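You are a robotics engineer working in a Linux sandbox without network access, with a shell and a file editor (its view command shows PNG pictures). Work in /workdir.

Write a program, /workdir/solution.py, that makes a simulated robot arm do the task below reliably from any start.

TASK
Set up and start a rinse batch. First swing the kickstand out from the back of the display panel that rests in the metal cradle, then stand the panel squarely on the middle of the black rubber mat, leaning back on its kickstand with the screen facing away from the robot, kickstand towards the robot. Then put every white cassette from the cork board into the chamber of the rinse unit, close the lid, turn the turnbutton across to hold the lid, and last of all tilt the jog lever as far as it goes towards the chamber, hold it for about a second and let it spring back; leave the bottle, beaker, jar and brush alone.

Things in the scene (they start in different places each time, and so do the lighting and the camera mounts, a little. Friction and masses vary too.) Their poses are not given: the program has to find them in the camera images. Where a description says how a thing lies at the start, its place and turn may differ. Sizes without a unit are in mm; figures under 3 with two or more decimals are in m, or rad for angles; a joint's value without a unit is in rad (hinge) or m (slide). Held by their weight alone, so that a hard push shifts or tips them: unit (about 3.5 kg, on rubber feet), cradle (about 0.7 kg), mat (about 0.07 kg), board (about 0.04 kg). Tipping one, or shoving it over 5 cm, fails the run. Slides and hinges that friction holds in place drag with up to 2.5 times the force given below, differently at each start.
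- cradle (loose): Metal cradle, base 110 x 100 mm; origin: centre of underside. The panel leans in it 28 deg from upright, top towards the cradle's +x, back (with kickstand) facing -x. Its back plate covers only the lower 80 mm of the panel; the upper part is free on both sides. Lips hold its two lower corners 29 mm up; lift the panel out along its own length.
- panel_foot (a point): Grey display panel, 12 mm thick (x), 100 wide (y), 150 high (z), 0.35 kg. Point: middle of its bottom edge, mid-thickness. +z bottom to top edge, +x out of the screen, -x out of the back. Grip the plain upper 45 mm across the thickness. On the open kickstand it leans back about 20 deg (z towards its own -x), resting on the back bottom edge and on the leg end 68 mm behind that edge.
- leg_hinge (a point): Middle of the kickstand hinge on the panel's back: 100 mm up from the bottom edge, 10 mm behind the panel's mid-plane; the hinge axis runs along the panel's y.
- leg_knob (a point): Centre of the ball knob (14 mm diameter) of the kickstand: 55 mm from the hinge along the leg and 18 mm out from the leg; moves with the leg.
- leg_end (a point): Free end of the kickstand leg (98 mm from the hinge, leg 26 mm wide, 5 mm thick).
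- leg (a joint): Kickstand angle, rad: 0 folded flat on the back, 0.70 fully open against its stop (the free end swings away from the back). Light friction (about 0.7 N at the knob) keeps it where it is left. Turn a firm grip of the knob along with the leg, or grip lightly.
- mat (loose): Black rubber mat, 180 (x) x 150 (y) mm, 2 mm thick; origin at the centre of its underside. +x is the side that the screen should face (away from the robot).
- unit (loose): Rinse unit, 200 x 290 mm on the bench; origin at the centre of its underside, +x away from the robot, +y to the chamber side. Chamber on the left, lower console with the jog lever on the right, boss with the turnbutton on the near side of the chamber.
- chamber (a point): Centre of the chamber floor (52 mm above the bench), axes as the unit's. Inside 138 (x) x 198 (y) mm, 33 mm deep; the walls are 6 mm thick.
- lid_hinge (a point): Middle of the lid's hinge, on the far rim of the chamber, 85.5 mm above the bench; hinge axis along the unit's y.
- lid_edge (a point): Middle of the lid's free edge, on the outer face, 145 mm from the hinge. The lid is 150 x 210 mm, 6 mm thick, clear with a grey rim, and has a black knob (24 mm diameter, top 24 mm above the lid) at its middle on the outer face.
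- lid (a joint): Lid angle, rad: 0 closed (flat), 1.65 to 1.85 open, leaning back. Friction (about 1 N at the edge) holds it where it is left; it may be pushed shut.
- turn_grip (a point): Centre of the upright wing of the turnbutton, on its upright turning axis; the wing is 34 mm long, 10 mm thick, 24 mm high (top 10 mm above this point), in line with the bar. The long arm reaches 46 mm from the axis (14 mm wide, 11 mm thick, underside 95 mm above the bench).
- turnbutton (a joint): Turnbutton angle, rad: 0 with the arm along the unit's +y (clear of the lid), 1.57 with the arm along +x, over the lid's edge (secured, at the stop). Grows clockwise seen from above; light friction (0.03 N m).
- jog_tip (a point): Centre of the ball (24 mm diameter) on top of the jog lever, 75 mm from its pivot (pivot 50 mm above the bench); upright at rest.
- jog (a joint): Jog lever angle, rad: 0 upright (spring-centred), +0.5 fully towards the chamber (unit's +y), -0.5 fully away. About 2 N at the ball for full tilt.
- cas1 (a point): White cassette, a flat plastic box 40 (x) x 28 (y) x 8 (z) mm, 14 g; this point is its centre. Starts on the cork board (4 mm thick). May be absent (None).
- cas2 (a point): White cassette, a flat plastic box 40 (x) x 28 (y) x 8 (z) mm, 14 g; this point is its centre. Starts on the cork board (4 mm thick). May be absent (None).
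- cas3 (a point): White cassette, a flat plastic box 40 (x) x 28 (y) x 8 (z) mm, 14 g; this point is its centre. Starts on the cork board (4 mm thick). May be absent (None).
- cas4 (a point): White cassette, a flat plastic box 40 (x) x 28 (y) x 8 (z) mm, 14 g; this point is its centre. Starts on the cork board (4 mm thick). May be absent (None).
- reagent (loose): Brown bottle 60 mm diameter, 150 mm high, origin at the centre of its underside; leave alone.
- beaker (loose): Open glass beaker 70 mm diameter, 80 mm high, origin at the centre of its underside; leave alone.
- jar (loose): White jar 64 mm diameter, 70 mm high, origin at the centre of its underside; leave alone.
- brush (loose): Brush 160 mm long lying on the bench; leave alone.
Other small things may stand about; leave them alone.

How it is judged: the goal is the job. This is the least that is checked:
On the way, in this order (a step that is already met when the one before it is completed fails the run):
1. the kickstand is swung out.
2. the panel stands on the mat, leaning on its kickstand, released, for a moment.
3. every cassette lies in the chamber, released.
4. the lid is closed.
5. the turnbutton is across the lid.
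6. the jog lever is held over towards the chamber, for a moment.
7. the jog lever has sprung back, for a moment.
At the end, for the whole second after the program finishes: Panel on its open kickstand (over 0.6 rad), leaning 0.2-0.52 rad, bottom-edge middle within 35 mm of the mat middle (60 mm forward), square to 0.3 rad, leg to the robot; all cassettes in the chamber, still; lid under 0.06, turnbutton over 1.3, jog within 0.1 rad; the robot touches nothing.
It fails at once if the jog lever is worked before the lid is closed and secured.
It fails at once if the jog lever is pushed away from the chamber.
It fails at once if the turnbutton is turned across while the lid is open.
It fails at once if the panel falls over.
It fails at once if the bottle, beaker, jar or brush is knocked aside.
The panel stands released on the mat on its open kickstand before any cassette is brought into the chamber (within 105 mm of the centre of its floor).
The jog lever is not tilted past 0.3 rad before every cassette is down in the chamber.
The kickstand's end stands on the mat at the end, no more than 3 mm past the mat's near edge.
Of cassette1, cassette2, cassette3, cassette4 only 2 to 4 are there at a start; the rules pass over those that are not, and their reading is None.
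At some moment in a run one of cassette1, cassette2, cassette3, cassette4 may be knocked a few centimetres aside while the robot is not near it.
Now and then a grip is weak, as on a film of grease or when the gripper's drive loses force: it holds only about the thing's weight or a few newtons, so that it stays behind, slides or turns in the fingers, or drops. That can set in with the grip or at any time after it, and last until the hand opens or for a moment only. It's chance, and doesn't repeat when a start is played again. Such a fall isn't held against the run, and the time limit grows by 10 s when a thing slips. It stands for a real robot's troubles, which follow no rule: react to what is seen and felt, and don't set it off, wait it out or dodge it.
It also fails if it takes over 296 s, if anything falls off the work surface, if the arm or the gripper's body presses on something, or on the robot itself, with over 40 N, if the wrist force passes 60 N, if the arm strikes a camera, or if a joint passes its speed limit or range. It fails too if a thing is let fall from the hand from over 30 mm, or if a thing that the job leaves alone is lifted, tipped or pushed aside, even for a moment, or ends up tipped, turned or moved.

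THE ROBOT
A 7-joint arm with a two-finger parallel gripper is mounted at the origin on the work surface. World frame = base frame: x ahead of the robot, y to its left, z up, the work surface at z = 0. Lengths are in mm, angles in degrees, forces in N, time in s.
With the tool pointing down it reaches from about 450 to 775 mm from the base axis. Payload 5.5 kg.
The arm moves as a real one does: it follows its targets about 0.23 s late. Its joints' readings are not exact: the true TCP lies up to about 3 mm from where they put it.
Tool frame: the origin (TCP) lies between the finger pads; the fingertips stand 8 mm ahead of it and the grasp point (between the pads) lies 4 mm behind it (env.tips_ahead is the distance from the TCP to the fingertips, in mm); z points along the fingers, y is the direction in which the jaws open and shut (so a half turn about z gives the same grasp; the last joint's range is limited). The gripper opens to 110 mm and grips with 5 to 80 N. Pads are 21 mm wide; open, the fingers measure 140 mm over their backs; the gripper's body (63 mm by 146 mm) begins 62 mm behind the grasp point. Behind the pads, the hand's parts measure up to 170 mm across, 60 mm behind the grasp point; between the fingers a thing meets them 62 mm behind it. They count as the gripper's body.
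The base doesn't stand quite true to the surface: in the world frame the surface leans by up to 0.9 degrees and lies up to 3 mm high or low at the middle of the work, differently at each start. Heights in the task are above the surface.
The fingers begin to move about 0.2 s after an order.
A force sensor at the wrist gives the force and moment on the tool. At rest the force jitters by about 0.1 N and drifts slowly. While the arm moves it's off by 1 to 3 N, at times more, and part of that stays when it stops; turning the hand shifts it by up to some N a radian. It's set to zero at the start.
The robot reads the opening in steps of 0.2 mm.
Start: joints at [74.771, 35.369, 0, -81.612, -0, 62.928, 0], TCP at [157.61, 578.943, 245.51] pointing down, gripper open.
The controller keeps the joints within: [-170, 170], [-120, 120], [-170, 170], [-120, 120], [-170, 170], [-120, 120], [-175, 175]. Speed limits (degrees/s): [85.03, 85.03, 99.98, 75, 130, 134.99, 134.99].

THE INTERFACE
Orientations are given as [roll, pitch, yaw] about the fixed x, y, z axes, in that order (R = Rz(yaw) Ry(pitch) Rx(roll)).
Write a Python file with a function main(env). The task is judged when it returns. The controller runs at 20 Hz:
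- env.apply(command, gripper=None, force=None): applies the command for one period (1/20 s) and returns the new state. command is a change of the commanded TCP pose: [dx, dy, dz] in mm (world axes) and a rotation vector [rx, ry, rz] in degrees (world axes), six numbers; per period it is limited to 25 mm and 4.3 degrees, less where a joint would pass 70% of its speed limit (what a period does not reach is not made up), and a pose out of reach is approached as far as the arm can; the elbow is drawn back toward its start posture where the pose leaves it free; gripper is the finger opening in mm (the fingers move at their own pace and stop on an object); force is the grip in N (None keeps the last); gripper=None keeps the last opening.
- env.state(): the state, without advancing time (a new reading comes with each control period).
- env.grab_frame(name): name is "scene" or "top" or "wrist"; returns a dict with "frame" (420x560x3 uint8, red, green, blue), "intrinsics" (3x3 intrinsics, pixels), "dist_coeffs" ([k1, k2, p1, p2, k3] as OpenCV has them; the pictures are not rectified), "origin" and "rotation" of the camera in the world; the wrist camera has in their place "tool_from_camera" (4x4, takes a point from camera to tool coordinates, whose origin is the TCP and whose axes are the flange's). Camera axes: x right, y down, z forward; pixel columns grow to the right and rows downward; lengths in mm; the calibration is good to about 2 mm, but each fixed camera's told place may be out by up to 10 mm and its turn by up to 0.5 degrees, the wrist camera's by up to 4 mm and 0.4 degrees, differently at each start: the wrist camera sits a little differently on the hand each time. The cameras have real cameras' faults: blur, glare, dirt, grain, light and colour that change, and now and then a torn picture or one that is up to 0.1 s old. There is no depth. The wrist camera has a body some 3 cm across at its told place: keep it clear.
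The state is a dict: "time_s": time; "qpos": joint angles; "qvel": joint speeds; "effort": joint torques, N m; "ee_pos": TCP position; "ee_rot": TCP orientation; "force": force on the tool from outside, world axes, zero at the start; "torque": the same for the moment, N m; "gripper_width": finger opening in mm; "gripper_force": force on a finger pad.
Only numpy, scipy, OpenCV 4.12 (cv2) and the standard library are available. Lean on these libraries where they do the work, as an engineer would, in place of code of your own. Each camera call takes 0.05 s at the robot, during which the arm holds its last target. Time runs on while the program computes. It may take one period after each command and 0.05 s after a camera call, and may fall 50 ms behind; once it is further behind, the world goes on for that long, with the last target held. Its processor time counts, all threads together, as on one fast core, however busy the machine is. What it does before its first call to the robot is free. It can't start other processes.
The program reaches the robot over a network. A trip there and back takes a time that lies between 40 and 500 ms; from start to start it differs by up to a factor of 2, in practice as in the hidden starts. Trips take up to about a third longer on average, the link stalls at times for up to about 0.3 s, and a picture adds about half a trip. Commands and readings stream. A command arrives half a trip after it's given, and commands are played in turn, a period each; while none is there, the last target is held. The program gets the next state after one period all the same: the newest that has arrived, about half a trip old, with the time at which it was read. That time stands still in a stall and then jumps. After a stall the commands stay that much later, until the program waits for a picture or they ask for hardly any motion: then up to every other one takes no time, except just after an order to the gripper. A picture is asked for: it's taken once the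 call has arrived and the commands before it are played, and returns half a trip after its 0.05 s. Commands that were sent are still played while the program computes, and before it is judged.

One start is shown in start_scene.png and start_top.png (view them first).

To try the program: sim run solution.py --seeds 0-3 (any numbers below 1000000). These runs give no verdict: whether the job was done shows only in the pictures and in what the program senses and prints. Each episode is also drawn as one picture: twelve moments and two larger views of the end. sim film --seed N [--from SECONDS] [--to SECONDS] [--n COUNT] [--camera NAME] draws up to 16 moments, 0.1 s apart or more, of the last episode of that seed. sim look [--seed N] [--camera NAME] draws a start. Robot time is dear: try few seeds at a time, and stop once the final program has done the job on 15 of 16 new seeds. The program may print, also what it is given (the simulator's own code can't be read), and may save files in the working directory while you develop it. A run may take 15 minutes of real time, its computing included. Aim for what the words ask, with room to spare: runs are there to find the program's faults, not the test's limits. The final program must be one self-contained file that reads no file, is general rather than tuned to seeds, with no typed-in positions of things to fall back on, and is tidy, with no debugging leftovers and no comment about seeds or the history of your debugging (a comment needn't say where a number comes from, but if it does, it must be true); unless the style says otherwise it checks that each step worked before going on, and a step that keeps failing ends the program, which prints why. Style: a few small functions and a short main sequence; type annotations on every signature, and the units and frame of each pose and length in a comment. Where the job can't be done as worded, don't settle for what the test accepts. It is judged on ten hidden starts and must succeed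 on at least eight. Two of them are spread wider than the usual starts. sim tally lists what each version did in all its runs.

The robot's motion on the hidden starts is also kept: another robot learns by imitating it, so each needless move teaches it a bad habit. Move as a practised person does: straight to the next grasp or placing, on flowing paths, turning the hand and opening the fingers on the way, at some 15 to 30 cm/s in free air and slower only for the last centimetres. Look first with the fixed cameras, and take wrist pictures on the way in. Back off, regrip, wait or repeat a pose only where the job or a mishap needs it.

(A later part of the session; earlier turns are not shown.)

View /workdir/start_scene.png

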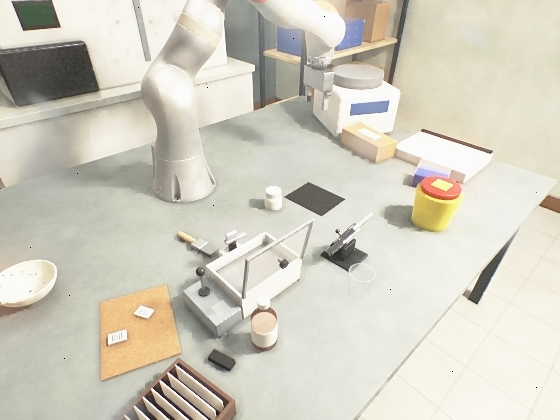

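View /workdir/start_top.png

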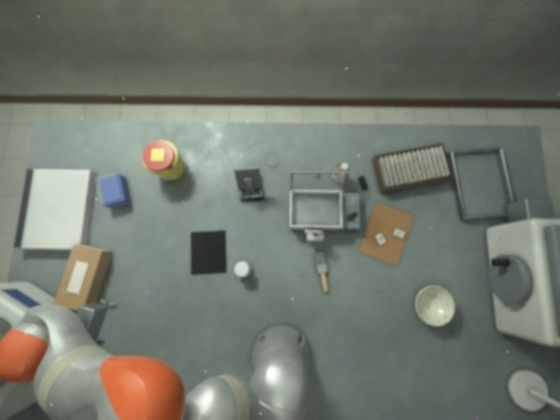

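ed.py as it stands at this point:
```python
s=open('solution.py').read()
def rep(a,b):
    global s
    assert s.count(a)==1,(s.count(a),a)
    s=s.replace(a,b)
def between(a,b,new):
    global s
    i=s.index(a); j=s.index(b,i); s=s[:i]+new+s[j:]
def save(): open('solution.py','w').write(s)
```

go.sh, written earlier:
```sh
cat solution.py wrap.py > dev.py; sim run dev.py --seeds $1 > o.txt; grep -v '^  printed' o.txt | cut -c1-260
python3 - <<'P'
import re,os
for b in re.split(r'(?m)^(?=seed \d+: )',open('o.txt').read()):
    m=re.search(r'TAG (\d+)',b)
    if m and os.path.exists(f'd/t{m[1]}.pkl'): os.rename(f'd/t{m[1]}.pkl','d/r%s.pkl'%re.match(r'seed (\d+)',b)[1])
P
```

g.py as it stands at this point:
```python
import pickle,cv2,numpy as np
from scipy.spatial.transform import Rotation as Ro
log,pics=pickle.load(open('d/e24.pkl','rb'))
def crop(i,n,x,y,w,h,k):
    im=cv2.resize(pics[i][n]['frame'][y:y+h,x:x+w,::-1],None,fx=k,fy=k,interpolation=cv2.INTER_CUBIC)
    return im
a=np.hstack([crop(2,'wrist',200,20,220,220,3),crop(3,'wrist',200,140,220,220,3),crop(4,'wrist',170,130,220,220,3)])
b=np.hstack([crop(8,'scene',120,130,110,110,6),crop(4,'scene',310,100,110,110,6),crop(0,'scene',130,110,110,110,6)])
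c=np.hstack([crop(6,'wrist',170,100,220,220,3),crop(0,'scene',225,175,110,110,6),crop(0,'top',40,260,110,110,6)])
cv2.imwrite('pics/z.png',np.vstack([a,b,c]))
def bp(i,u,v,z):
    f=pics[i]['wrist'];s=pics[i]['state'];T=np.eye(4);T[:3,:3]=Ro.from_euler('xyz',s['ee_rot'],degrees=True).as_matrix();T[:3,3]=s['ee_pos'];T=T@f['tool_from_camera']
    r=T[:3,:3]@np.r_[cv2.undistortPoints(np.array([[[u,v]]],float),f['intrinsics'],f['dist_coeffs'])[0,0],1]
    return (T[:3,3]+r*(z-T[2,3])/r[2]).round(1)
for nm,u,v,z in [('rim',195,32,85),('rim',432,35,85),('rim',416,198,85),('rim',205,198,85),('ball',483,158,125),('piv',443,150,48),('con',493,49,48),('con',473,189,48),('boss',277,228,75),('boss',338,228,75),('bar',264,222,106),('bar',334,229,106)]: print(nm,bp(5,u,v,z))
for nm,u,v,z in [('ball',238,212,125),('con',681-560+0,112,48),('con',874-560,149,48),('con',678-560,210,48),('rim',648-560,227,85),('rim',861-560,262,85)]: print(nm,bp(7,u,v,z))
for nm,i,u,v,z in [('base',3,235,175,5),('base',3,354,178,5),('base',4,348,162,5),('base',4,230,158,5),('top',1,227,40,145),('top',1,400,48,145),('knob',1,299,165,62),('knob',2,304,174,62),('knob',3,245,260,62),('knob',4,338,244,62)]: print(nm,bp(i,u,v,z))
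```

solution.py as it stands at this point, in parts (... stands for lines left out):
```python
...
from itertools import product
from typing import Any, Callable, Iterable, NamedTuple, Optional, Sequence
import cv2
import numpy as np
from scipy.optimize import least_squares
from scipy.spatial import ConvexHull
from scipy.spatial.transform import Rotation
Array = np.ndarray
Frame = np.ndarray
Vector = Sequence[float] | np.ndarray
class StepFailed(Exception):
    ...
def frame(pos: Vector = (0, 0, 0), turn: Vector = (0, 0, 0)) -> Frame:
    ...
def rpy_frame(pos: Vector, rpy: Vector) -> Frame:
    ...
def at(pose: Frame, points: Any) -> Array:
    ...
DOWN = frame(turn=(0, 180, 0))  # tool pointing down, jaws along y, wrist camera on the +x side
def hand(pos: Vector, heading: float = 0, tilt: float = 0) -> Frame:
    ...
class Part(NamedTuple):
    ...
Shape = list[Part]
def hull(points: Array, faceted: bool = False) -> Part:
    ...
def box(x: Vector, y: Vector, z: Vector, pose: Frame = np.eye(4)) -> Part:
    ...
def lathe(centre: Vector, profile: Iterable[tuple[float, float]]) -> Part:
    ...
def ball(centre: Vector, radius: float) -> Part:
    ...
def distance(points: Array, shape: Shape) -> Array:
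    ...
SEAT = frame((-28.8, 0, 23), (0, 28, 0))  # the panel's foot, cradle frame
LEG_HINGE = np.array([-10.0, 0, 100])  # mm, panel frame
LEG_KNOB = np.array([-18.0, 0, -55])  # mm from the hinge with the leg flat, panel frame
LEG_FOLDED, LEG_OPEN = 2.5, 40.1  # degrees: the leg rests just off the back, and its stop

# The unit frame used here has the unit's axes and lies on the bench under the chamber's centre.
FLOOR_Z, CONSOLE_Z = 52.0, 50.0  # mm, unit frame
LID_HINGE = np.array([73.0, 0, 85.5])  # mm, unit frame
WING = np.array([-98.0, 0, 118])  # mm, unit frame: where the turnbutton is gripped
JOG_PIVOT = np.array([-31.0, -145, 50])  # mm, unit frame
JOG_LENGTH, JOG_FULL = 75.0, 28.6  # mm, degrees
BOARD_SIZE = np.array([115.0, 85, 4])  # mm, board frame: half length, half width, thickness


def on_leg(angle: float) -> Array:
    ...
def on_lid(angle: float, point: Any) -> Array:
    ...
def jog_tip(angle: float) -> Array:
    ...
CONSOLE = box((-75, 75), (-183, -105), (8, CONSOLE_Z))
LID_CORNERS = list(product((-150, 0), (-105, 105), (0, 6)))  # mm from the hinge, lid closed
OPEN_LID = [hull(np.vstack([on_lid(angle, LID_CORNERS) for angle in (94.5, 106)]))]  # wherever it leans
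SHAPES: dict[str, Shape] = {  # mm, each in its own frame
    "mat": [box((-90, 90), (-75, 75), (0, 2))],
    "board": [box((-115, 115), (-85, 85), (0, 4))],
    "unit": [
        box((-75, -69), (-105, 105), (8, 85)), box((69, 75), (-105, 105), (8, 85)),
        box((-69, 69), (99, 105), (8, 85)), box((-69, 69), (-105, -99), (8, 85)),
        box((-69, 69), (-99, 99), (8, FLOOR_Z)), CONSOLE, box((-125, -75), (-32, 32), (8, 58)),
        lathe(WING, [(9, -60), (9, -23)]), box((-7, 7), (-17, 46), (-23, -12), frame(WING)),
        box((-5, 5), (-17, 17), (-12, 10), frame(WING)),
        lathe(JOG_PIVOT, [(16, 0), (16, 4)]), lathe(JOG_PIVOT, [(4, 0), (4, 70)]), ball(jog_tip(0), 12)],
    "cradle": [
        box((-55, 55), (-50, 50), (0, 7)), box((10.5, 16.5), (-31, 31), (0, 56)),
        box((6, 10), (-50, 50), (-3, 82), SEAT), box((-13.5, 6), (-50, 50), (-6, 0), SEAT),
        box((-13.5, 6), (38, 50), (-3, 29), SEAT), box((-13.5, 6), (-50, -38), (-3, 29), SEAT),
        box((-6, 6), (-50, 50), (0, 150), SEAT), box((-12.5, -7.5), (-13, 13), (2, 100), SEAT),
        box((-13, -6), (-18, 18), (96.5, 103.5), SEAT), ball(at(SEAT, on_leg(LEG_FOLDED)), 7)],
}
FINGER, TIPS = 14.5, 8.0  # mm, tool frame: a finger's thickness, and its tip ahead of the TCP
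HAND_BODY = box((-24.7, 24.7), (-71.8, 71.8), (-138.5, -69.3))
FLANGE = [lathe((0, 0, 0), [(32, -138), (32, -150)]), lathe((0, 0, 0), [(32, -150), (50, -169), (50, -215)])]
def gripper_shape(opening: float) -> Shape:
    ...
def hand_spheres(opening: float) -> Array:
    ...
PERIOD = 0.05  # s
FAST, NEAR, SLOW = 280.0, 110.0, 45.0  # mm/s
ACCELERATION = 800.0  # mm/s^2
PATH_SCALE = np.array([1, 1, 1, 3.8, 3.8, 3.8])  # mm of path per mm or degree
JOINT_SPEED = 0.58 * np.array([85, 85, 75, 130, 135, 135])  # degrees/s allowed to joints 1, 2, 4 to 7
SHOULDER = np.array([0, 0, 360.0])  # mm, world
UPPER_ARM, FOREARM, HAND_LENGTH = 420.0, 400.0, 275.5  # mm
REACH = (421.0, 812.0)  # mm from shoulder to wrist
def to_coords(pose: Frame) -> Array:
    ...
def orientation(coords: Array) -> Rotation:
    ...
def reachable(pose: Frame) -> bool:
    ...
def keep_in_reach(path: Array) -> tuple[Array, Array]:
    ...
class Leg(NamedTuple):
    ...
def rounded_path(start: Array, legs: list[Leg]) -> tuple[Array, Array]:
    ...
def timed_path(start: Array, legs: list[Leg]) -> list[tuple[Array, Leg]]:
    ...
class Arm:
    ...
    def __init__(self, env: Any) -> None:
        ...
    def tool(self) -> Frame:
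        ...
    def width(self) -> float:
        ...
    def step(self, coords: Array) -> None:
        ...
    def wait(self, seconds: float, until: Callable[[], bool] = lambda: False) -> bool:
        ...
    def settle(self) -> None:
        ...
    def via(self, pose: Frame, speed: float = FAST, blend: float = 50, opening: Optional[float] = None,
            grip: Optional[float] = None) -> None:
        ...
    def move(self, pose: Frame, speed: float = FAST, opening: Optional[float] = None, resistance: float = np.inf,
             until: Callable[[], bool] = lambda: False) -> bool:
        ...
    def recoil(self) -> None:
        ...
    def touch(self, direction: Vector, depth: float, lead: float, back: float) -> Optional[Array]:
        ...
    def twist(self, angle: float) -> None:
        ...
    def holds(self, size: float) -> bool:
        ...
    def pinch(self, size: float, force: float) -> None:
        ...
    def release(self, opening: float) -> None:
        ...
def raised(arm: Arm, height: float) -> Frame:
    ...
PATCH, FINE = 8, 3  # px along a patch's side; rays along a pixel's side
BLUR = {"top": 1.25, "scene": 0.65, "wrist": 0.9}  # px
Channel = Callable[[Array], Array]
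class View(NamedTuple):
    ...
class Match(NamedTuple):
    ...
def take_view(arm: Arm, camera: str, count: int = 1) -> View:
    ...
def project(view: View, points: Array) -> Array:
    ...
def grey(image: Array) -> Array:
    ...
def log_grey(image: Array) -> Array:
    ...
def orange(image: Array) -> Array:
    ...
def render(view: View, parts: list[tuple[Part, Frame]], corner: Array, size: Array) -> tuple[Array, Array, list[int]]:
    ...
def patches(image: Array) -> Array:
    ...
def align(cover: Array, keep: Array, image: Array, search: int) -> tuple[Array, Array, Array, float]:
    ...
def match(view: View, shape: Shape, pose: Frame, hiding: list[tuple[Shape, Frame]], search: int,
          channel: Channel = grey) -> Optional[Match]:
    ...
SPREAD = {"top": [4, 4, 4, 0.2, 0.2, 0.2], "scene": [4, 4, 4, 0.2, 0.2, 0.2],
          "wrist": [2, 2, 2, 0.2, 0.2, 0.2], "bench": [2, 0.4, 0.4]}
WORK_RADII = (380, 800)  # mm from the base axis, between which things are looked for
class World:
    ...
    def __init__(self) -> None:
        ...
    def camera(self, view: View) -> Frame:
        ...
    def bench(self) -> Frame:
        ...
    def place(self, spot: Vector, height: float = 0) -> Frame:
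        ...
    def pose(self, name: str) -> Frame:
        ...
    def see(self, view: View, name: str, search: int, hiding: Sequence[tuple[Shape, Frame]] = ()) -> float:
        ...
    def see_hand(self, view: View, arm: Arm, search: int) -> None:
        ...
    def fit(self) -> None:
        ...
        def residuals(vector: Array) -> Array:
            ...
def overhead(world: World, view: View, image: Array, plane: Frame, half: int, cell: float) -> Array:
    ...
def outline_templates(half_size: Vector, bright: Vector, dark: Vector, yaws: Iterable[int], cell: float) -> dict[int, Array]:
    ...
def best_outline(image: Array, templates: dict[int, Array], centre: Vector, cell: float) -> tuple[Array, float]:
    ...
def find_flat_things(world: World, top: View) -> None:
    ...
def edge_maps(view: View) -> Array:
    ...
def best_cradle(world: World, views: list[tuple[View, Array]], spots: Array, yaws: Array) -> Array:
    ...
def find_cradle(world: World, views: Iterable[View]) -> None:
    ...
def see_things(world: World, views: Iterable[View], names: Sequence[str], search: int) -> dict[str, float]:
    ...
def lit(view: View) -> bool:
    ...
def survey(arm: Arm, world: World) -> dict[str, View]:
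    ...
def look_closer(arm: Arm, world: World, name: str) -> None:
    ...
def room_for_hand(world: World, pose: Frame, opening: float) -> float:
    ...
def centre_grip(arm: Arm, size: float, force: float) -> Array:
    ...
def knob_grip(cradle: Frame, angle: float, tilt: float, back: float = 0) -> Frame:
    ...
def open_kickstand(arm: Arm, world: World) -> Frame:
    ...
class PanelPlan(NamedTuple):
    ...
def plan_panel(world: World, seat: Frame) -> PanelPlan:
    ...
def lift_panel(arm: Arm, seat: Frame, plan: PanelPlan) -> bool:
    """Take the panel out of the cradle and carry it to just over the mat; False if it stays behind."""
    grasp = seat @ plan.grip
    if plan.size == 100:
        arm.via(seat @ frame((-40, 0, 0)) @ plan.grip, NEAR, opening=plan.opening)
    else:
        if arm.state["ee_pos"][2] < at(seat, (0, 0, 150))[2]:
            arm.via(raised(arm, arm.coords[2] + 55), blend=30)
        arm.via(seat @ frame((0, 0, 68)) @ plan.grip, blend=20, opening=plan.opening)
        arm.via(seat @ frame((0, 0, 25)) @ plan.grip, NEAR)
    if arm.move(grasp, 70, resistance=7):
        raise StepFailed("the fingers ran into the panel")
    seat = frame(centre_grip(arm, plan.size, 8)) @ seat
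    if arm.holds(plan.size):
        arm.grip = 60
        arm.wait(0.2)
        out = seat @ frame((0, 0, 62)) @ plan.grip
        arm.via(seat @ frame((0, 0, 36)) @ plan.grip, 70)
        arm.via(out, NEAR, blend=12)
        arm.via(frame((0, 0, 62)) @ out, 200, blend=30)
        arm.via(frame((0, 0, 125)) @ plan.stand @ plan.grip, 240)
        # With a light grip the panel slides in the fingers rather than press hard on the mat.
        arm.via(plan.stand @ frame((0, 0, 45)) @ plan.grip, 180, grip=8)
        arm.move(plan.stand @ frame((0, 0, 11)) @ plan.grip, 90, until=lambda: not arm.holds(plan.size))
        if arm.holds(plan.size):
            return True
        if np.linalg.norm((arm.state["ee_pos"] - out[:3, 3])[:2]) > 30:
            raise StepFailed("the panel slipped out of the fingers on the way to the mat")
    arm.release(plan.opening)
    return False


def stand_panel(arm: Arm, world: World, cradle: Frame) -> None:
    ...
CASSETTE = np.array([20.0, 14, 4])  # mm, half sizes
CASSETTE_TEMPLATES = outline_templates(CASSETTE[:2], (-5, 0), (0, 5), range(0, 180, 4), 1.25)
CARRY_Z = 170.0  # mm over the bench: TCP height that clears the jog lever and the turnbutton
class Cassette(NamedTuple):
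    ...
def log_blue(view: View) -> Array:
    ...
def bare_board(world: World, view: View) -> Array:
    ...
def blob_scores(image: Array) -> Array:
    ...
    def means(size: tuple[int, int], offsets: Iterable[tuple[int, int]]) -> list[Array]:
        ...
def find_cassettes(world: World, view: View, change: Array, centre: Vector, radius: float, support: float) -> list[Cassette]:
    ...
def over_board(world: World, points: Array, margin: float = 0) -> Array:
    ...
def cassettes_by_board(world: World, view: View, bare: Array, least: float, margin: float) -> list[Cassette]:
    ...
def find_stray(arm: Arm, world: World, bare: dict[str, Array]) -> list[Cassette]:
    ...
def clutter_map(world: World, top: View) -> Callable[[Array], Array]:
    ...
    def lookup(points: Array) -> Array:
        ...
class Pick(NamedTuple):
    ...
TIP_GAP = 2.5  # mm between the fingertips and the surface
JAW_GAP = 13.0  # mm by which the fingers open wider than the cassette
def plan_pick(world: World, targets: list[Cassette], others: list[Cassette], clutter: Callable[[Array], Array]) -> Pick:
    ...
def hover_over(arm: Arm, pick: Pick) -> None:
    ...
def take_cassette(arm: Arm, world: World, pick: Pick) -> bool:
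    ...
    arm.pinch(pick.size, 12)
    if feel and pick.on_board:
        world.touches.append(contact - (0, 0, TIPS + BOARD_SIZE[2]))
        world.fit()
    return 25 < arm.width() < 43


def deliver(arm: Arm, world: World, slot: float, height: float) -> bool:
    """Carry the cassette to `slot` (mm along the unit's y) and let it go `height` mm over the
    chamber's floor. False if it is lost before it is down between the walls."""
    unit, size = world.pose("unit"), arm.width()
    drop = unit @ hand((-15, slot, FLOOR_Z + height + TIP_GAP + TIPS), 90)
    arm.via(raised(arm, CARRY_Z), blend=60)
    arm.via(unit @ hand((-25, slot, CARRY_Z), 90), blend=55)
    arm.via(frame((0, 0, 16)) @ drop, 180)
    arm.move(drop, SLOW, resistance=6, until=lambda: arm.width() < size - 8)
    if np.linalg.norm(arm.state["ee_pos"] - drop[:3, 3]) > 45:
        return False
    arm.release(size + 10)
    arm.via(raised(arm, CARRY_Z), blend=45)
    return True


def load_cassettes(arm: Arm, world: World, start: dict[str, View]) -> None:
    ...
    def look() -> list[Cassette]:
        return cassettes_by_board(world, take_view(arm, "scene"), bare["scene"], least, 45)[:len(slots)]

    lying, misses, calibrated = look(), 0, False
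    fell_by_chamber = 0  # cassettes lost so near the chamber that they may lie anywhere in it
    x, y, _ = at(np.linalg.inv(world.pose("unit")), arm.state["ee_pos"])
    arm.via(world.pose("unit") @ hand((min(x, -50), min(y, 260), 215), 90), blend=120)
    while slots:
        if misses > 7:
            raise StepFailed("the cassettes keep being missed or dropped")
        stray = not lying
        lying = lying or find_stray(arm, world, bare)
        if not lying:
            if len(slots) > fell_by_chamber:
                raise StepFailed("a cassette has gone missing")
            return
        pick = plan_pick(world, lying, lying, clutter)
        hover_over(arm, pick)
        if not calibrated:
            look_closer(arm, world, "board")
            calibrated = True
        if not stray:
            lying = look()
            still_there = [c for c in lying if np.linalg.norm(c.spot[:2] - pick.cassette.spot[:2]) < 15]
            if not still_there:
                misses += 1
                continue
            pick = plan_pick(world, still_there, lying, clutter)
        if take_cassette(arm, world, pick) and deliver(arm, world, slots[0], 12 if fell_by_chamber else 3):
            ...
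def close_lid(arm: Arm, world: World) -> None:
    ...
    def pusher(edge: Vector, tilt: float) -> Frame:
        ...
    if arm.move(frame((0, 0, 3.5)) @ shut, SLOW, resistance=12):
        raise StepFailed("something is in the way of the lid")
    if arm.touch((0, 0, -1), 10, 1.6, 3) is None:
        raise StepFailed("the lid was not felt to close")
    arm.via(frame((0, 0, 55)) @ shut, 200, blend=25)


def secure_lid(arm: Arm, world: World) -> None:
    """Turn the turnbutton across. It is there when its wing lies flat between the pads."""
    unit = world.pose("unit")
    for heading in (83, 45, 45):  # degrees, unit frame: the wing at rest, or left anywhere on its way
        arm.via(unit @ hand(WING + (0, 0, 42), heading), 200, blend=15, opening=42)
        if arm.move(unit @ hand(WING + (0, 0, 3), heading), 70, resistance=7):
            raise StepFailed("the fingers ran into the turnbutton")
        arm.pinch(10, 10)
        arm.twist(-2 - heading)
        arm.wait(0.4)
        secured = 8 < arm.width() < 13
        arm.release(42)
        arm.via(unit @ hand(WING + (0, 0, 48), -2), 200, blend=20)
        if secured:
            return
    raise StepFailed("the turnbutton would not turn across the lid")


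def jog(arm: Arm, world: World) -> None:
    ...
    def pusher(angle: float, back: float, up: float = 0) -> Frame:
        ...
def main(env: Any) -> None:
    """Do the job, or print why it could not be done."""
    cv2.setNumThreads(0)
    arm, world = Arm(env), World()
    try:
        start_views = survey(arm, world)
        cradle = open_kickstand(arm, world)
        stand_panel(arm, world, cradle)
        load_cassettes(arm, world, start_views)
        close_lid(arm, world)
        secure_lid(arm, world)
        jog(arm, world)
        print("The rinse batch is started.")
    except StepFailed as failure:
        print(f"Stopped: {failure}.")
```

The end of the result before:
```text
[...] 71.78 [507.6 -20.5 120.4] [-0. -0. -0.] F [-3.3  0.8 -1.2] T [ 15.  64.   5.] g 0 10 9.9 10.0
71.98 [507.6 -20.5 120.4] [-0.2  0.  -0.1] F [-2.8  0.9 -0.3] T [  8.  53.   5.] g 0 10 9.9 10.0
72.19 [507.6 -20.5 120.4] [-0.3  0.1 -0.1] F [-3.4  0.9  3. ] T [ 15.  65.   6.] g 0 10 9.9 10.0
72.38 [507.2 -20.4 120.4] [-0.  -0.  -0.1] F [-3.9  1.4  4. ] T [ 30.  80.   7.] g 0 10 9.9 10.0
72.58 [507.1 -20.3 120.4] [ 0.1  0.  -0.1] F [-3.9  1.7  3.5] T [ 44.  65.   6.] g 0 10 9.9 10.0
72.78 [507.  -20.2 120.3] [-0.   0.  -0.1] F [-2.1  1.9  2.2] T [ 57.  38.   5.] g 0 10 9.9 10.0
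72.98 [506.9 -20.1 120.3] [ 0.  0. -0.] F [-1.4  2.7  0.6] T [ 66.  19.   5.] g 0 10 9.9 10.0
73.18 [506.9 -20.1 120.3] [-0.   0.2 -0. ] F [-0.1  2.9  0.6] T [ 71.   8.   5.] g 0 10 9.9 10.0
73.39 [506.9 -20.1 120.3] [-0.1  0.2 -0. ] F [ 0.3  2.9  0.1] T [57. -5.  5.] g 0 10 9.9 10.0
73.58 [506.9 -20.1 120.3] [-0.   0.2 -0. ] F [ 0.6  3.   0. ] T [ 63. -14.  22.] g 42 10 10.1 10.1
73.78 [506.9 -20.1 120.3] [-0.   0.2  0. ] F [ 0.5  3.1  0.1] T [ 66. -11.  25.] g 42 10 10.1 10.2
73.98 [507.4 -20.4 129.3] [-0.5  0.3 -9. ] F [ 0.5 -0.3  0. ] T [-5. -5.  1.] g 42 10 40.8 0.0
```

```bash
cd /workdir; cat > tb.py <<'E'
import pickle,sys,numpy as np
np.set_printoptions(precision=1,suppress=True)
for sd in sys.argv[1:]:
    L=pickle.load(open(f'd/r{sd}.pkl','rb')); m=[x for x in L['marks'] if x[0]=='secure_lid']
    if not m: continue
    S=[s for s in L['steps'] if m[0][1]<s[3]['time_s']<m[0][2]]
    i=next(k for k,s in enumerate(S) if s[2]==10 and s[3]['gripper_width']<30); print(sd,S[-6][3]['ee_pos']-S[i][3]['ee_pos'],S[-3][3]['gripper_width'],S[-3][3]['torque'][2].round(2))
E
python3 tb.py 2 5 12; sim film --seed 24 --from 32 --to 39 --n 6 --camera top
python3 - <<'E'
from ed import *
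rep("def deliver(arm: Arm, world: World, slot: float, height: float) -> bool:","def deliver(arm: Arm, world: World, slot: float) -> bool:")
rep('''and let it go `height` mm over the
    chamber's floor. False if it is lost before it is down between the walls."""''','''and let it go, just high enough to clear
    one that has strayed there. False if it is lost before it is down between the walls."""''')
rep("FLOOR_Z + height + TIP_GAP","FLOOR_Z + 10 + TIP_GAP")
rep("slots[0], 12 if fell_by_chamber else 3)","slots[0])")
rep('''    arm.via(frame((0, 0, 16)) @ drop, 180)
    arm.move(drop, SLOW, resistance=6,''','''    arm.via(frame((0, 0, 16)) @ drop, 180)
    arm.move(drop, 70, resistance=6,''')
rep('''        arm.grip = 60
        arm.wait(0.2)
''','''        arm.grip = 40
''')
save()
E
```

View /workdir/pics/film_56_12.png

```text
2 [-2.7  1.3 -0.7] 10.08 0.23
5 [-2.5  1.1 -0.5] 10.08 0.24
12 [-2.1  1.3 -0.6] 10.08 0.25
picture: /workdir/pics/part_2_24.png
```

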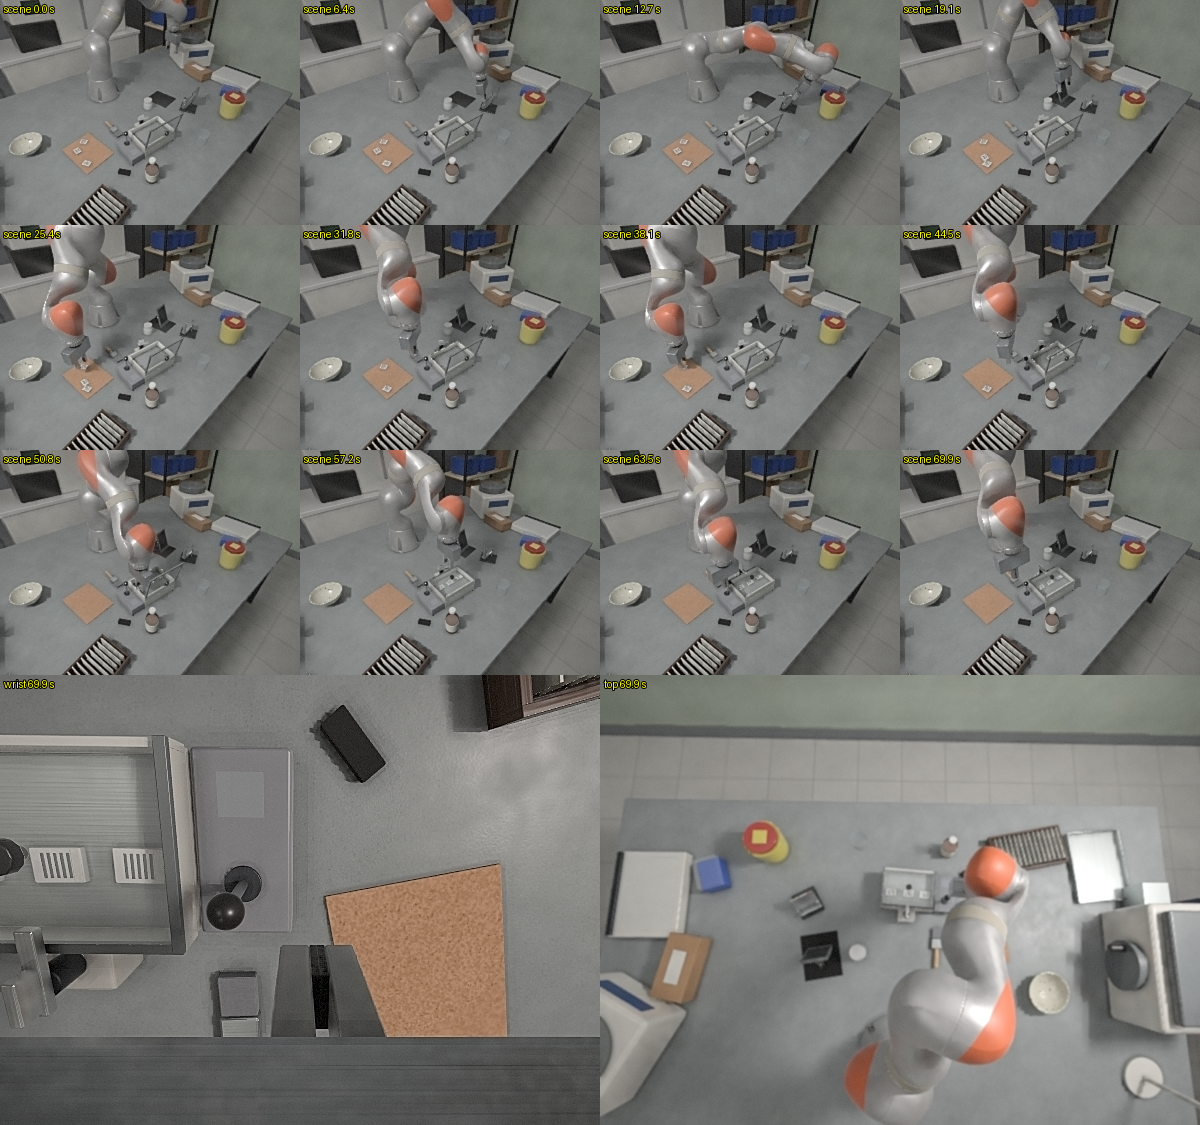

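View /workdir/pics/part_2_24.png

```bash
cd /workdir; sed -i 's/WING = np.array(\[-98.0, 0, 118\])/WING = np.array([-100.0, 0, 118])/' solution.py; python3 - <<'E'
import pickle,cv2,numpy as np
L=pickle.load(open('d/r24.pkl','rb'))
P=[(f,s) for n,f,s in L['pics'] if n=='scene'][-4:]
print([s['time_s'] for f,s in P])
cv2.imwrite('pics/z.png',np.hstack([cv2.resize(f['frame'][190:290,230:340,::-1],None,fx=4,fy=4,interpolation=cv2.INTER_CUBIC) for f,s in P]))
E
bash go.sh 24,7,10,13,18,22,27,28 | grep -v "look_closer\|survey\|centre_grip\|deliver.*True\|lift_panel.*True\|drawn"
```

View /workdir/pics/z.png

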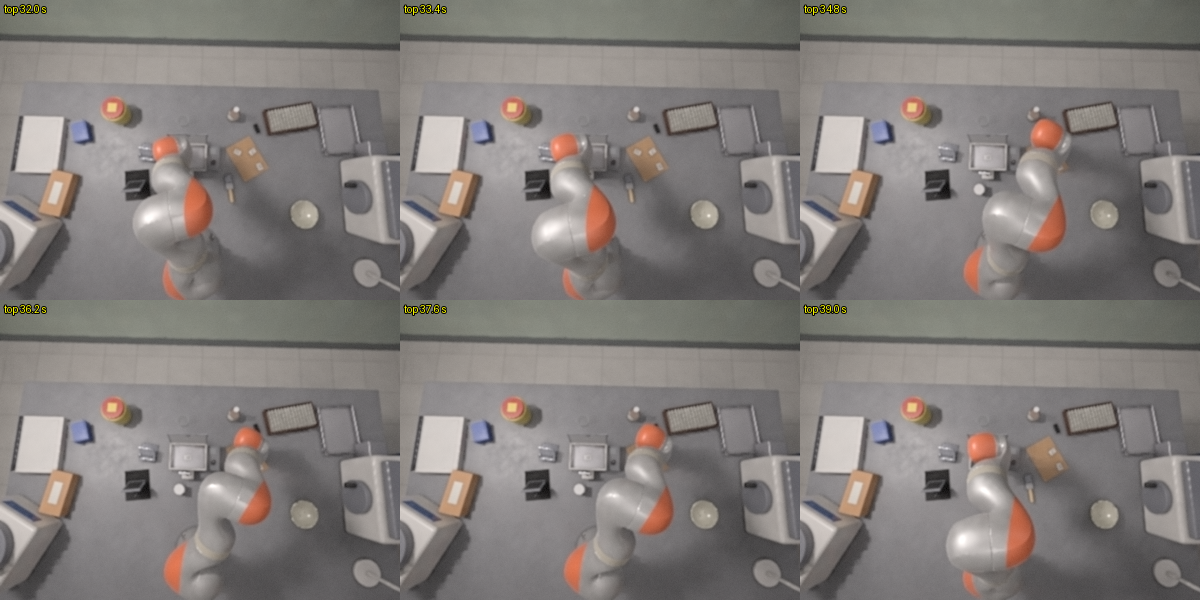

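```text
[24.4583, 25.0083, 32.6083, 35.325]
seed 24: ran (80.34 s, 2.42 s of it while the program computed)
  peaks (forces smoothed over 0.04 s; joint_speed as a share of its limit): {'wrist_N': 25.32, 'joint_speed': 0.58}
    open_kickstand 0.0-9.3 
    plan_panel 9.3-9.3 (12, array([572.1, 307. , 133.1,   3.8,  27. ,  83.7]), array([336.5, 368.3, 119.7,   2.7, -18.7,  96.3]))
    stand_panel 9.3-19.0 
      touch 25.7-28.0 4.6
    take_cassette 23.8-28.6 (True, array([ 462.6, -273.7,   84. ]), 0.43, np.float64(28.0), 27.8, np.float64(0.4))
    take_cassette 34.6-36.4 (True, array([ 564.9, -227. ,   64. ]), 0.56, np.float64(28.0), 27.8, np.float64(0.0))
    deliver 36.4-36.8 False
    take_cassette 38.1-39.8 (True, array([ 564.4, -227.3,   64. ]), 0.55, np.float64(28.0), 27.8, np.float64(0.0))
    take_cassette 46.0-48.0 (True, array([ 481.1, -361.3,   24. ]), 0.5, np.float64(28.0), 27.8, np.float64(0.0))
    take_cassette 55.5-57.4 (True, array([ 570.8, -320. ,  132. ]), 0.54, np.float64(28.0), 28.0, np.float64(0.0))
      touch 65.4-66.5 1.5
    close_lid 61.4-66.5 {'bench': [-0.5, 0.5, -0.8], 'mat': [354.1, 371.0, 6.4], 'unit': [523.8, 68.5, 0.2], 'cradle': [545.7, 311.6, -6.6]}
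    secure_lid 66.5-71.4 
      touch 73.7-75.5 3.1
    jog 71.4-78.6 
    The rinse batch is started.
    TAG 349423 wrist 164.0
    peaks {'open_kickstand': 6, 'lift_panel': 22, 'stand_panel': 22, 'close_lid': 27, 'secure_lid': 27, 'jog': 14} cas [18, 3, 8, 2, 10, 3, 10, 3, 7, 4]
seed 7: ran (85.02 s, 2.02 s of it while the program computed)
  peaks (forces smoothed over 0.04 s; joint_speed as a share of its limit): {'wrist_N': 24.52, 'joint_speed': 0.58}
    open_kickstand 0.0-9.1 
    plan_panel 9.1-9.1 (12, array([582.3, 301.4, 134.9, -32.8,   6.2, 136.6]), array([311.2, 301.3, 123.7, -18.6, -18.6,  90.5]))
    stand_panel 9.1-19.4 
      touch 26.4-29.5 6.1
    take_cassette 24.8-30.2 (True, array([ 555.6, -290. ,  164. ]), 0.59, np.float64(28.0), 28.0, np.float64(-1.1))
    take_cassette 37.5-39.2 (True, array([ 421.4, -277.8,  152. ]), 0.55, np.float64(28.0), 27.8, np.float64(0.0))
    deliver 39.2-39.7 False
    take_cassette 41.1-42.8 (True, array([ 421.4, -277.8,  152. ]), 0.56, np.float64(28.0), 27.8, np.float64(0.0))
    take_cassette 50.4-52.1 (True, array([ 557.9, -354.4,  160. ]), 0.57, np.float64(28.0), 27.8, np.float64(0.0))
    take_cassette 59.3-61.2 (True, array([ 466.1, -318.2,  148. ]), 0.54, np.float64(28.0), 27.8, np.float64(0.0))
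      touch 69.0-70.7 2.6
    close_lid 65.1-70.7 {'bench': [0.5, 0.6, -0.1], 'mat': [326.5, 303.2, 3.7], 'unit': [590.6, 42.7, -3.4], 'cradle': [560.9, 283.9, 41.5]}
    secure_lid 70.7-75.8 
      touch 78.1-80.3 4.6
    jog 75.8-83.3 
    The rinse batch is started.
    TAG 327495 wrist 47.0
    peaks {'open_kickstand': 6, 'lift_panel': 22, 'stand_panel': 22, 'close_lid': 26, 'secure_lid': 26, 'jog': 15} cas [17, 3, 10, 3, 11, 3, 8, 3, 3, 3]
seed 10: ran (69.73 s, 2.84 s of it while the program computed)
  peaks (forces smoothed over 0.04 s; joint_speed as a share of its limit): {'wrist_N': 30.9, 'joint_speed': 0.58}
    open_kickstand 0.0-10.7 
    plan_panel 10.7-10.7 (100, array([689.9, 215.3, 129.9,  -2.5,  13.7,  13.7]), array([448.5, 300.5, 122.1,   3. , -27.8,   4.5]))
    stand_panel 10.7-19.4 
      touch 26.9-29.7 3.3
    take_cassette 25.2-30.4 (True, array([ 388. , -337.9,   40. ]), 0.3, np.float64(28.0), 27.8, np.float64(1.7))
    take_cassette 37.6-39.5 (True, array([ 422.9, -408.4,  176. ]), 0.59, np.float64(28.0), 27.8, np.float64(0.0))
    take_cassette 46.9-48.7 (True, array([ 499.1, -333.9,  132. ]), 0.51, np.float64(28.0), 27.8, np.float64(0.0))
    Stopped: the cassettes keep being missed or dropped.
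    TAG 391880 wrist 104.0
    peaks {'open_kickstand': 5, 'lift_panel': 7, 'stand_panel': 18} cas [32, 3, 10, 3, 5, 3]
seed 13: ran (63.09 s, 1.56 s of it while the program computed)
  peaks (forces smoothed over 0.04 s; joint_speed as a share of its limit): {'wrist_N': 24.52, 'joint_speed': 0.57}
    open_kickstand 0.0-10.6 
    plan_panel 10.6-10.6 (12, array([707.4, 158.8, 131.6,  37.5,  15.5,  65.3]), array([454.3, 475.3, 124.5,  34.1,  -7. , 110.7]))
    stand_panel 10.6-21.3 
      touch 29.0-31.9 6.0
    take_cassette 27.2-32.5 (True, array([ 492.6, -429. ,   80. ]), 0.35, np.float64(28.0), 27.8, np.float64(-1.0))
    take_cassette 38.6-40.4 (True, array([ 435.2, -511.5,   68. ]), 0.55, np.float64(28.0), 27.8, np.float64(0.0))
      touch 47.5-49.3 4.4
    close_lid 43.5-49.3 {'bench': [0.7, 0.4, 0.5], 'mat': [469.9, 480.8, 15.8], 'unit': [550.5, -128.5, -3.4], 'cradle': [678.9, 168.2, -16.8]}
    secure_lid 49.3-54.4 
      touch 56.7-58.4 3.2
    jog 54.4-61.5 
    The rinse batch is started.
    TAG 387753 wrist 90.0
    peaks {'open_kickstand': 6, 'lift_panel': 22, 'stand_panel': 22, 'close_lid': 26, 'secure_lid': 26, 'jog': 13} cas [17, 3, 8, 3]
seed 18: ran (73.36 s, 1.69 s of it while the program computed)
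  peaks (forces smoothed over 0.04 s; joint_speed as a share of its limit): {'wrist_N': 19.13, 'joint_speed': 0.58}
    open_kickstand 0.0-8.8 
    plan_panel 8.8-8.8 (12, array([493. , 377.1, 134.5,  -9.3,  25.8, 110.8]), array([464.9, 217.3, 121.8,   4.9, -17.9, 103.8]))
    stand_panel 8.8-18.2 
      touch 24.3-25.9 2.7
    take_cassette 22.8-26.5 (True, array([ 386.1, -332.8,   84. ]), 0.36, np.float64(28.0), 27.8, np.float64(2.3))
    take_cassette 32.8-34.6 (True, array([ 510.7, -336.1,   60. ]), 0.7, np.float64(28.0), 27.8, np.float64(0.0))
    take_cassette 40.8-42.5 (True, array([ 493.4, -278.6,  172. ]), 0.7, np.float64(28.0), 27.8, np.float64(0.0))
    take_cassette 48.5-50.2 (True, array([ 436.3, -270.9,   80. ]), 0.65, np.float64(28.0), 27.8, np.float64(0.0))
      touch 56.9-58.6 4.3
    close_lid 53.0-58.6 {'bench': [2.2, 0.5, -0.3], 'mat': [483.5, 218.8, 13.9], 'unit': [591.5, 14.2, -5.9], 'cradle': [469.4, 365.0, 20.7]}
    secure_lid 58.6-63.6 
      touch 65.9-68.5 4.8
    jog 63.6-71.6 
    The rinse batch is started.
    TAG 346799 wrist 2.0
    peaks {'open_kickstand': 7, 'lift_panel': 13, 'stand_panel': 17, 'close_lid': 20, 'secure_lid': 20, 'jog': 12} cas [20, 3, 10, 3, 10, 3, 13, 4]
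seed 22: ran (83.38 s, 1.57 s of it while the program computed)
  peaks (forces smoothed over 0.04 s; joint_speed as a share of its limit): {'wrist_N': 28.18, 'joint_speed': 0.57}
    open_kickstand 0.0-10.0 
    plan_panel 10.0-10.0 (12, array([452.8, 373.6, 129.8,  -1.8,  28.6,  93.2]), array([621.1, 289.5, 117.4,  -0.8, -17.4,  88.2]))
    stand_panel 10.0-19.1 
      touch 25.5-29.1 7.0
    take_cassette 23.8-29.7 (True, array([ 540.5, -213.8,   52. ]), 0.44, np.float64(28.0), 27.8, np.float64(-2.0))
      touch 37.6-41.5 7.3
    take_cassette 36.5-42.1 (True, array([ 491.5, -334.1,   28. ]), 0.55, np.float64(28.0), 27.8, np.float64(-2.3))
    take_cassette 49.2-51.0 (True, array([ 456.3, -273.3,    4. ]), 0.55, np.float64(28.0), 27.8, np.float64(0.0))
    take_cassette 58.2-60.0 (True, array([ 578.9, -294. ,  156. ]), 0.61, np.float64(28.0), 28.0, np.float64(0.0))
      touch 67.7-69.8 3.7
    close_lid 63.7-69.8 {'bench': [-2.1, -0.2, 0.7], 'mat': [635.5, 288.8, -1.9], 'unit': [533.7, 77.2, 2.8], 'cradle': [422.3, 372.2, 3.2]}
    secure_lid 69.8-74.7 
      touch 77.0-78.6 4.3
    jog 74.7-81.7 
    The rinse batch is started.
    TAG 350946 wrist 0.0
    peaks {'open_kickstand': 5, 'lift_panel': 14, 'stand_panel': 16, 'close_lid': 30, 'secure_lid': 30, 'jog': 13} cas [24, 3, 20, 3, 12, 3, 8, 3]
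seed 27: stopped at 45.45 s: the arm or the gripper's body pressed on something with over 40 N (gripper body/arm wrist3 on jog_c1) (45.45 s, 2.07 s of it while the program computed)
  peaks (forces smoothed over 0.04 s; joint_speed as a share of its limit): {'wrist_N': 41.57, 'joint_speed': 0.57}
    open_kickstand 0.0-10.4 
    plan_panel 10.4-10.4 (12, array([658.7, 218.9, 134. ,  18.3,  23.7,  71.8]), array([475.4, 468.9, 126.3,  11.4, -17.7,  92.9]))
    stand_panel 10.4-20.8 
      touch 28.3-28.6 -2.8
    take_cassette 25.9-29.2 (False, array([ 511.8, -331. ,   20. ]), 0.18, np.float64(28.0), 6.3, np.float64(7.8))
      touch 33.2-36.3 4.1
    take_cassette 31.6-37.0 (True, array([ 516.6, -332.1,   72. ]), 0.2, np.float64(28.0), 27.8, np.float64(0.9))
    deliver 37.0-39.9 False
    TAG 339973 wrist 117.0
    peaks {'open_kickstand': 6, 'lift_panel': 23, 'stand_panel': 23} cas [19, 22, 3]
seed 28: ran (74.52 s, 1.98 s of it while the program computed)
  peaks (forces smoothed over 0.04 s; joint_speed as a share of its limit): {'wrist_N': 20.21, 'joint_speed': 0.58}
    open_kickstand 0.0-10.1 
    plan_panel 10.1-10.1 (100, array([673.1, 228.4, 128.2, -10.3,  14.5,  34.8]), array([494.5, 393.2, 116. ,   7.6, -27.3,  15.8]))
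    stand_panel 10.1-18.5 
      touch 25.7-28.2 5.0
    take_cassette 24.1-28.9 (True, array([ 475.3, -349.1,  104. ]), 0.43, np.float64(28.0), 28.0, np.float64(-0.0))
    take_cassette 34.9-36.6 (True, array([ 572.9, -330.7,   64. ]), 0.55, np.float64(28.0), 28.0, np.float64(0.0))
    take_cassette 42.5-44.2 (True, array([ 556.5, -405.9,   84. ]), 0.53, np.float64(28.0), 28.0, np.float64(0.0))
    take_cassette 50.7-52.5 (True, array([ 415.1, -458.2,  156. ]), 0.42, np.float64(28.0), 27.8, np.float64(0.0))
      touch 60.3-61.4 1.9
    close_lid 56.3-61.4 {'bench': [1.0, -0.1, -0.3], 'mat': [509.5, 397.6, 15.7], 'unit': [530.8, -21.0, -6.3], 'cradle': [651.9, 213.1, 34.8]}
    secure_lid 61.4-66.1 
      touch 68.4-70.0 4.7
    jog 66.1-73.0 
    The rinse batch is started.
    TAG 360253 wrist 67.0
    peaks {'open_kickstand': 5, 'lift_panel': 4, 'stand_panel': 17, 'close_lid': 23, 'secure_lid': 23, 'jog': 14} cas [20, 3, 11, 3, 9, 3, 8, 3]
8 run
```

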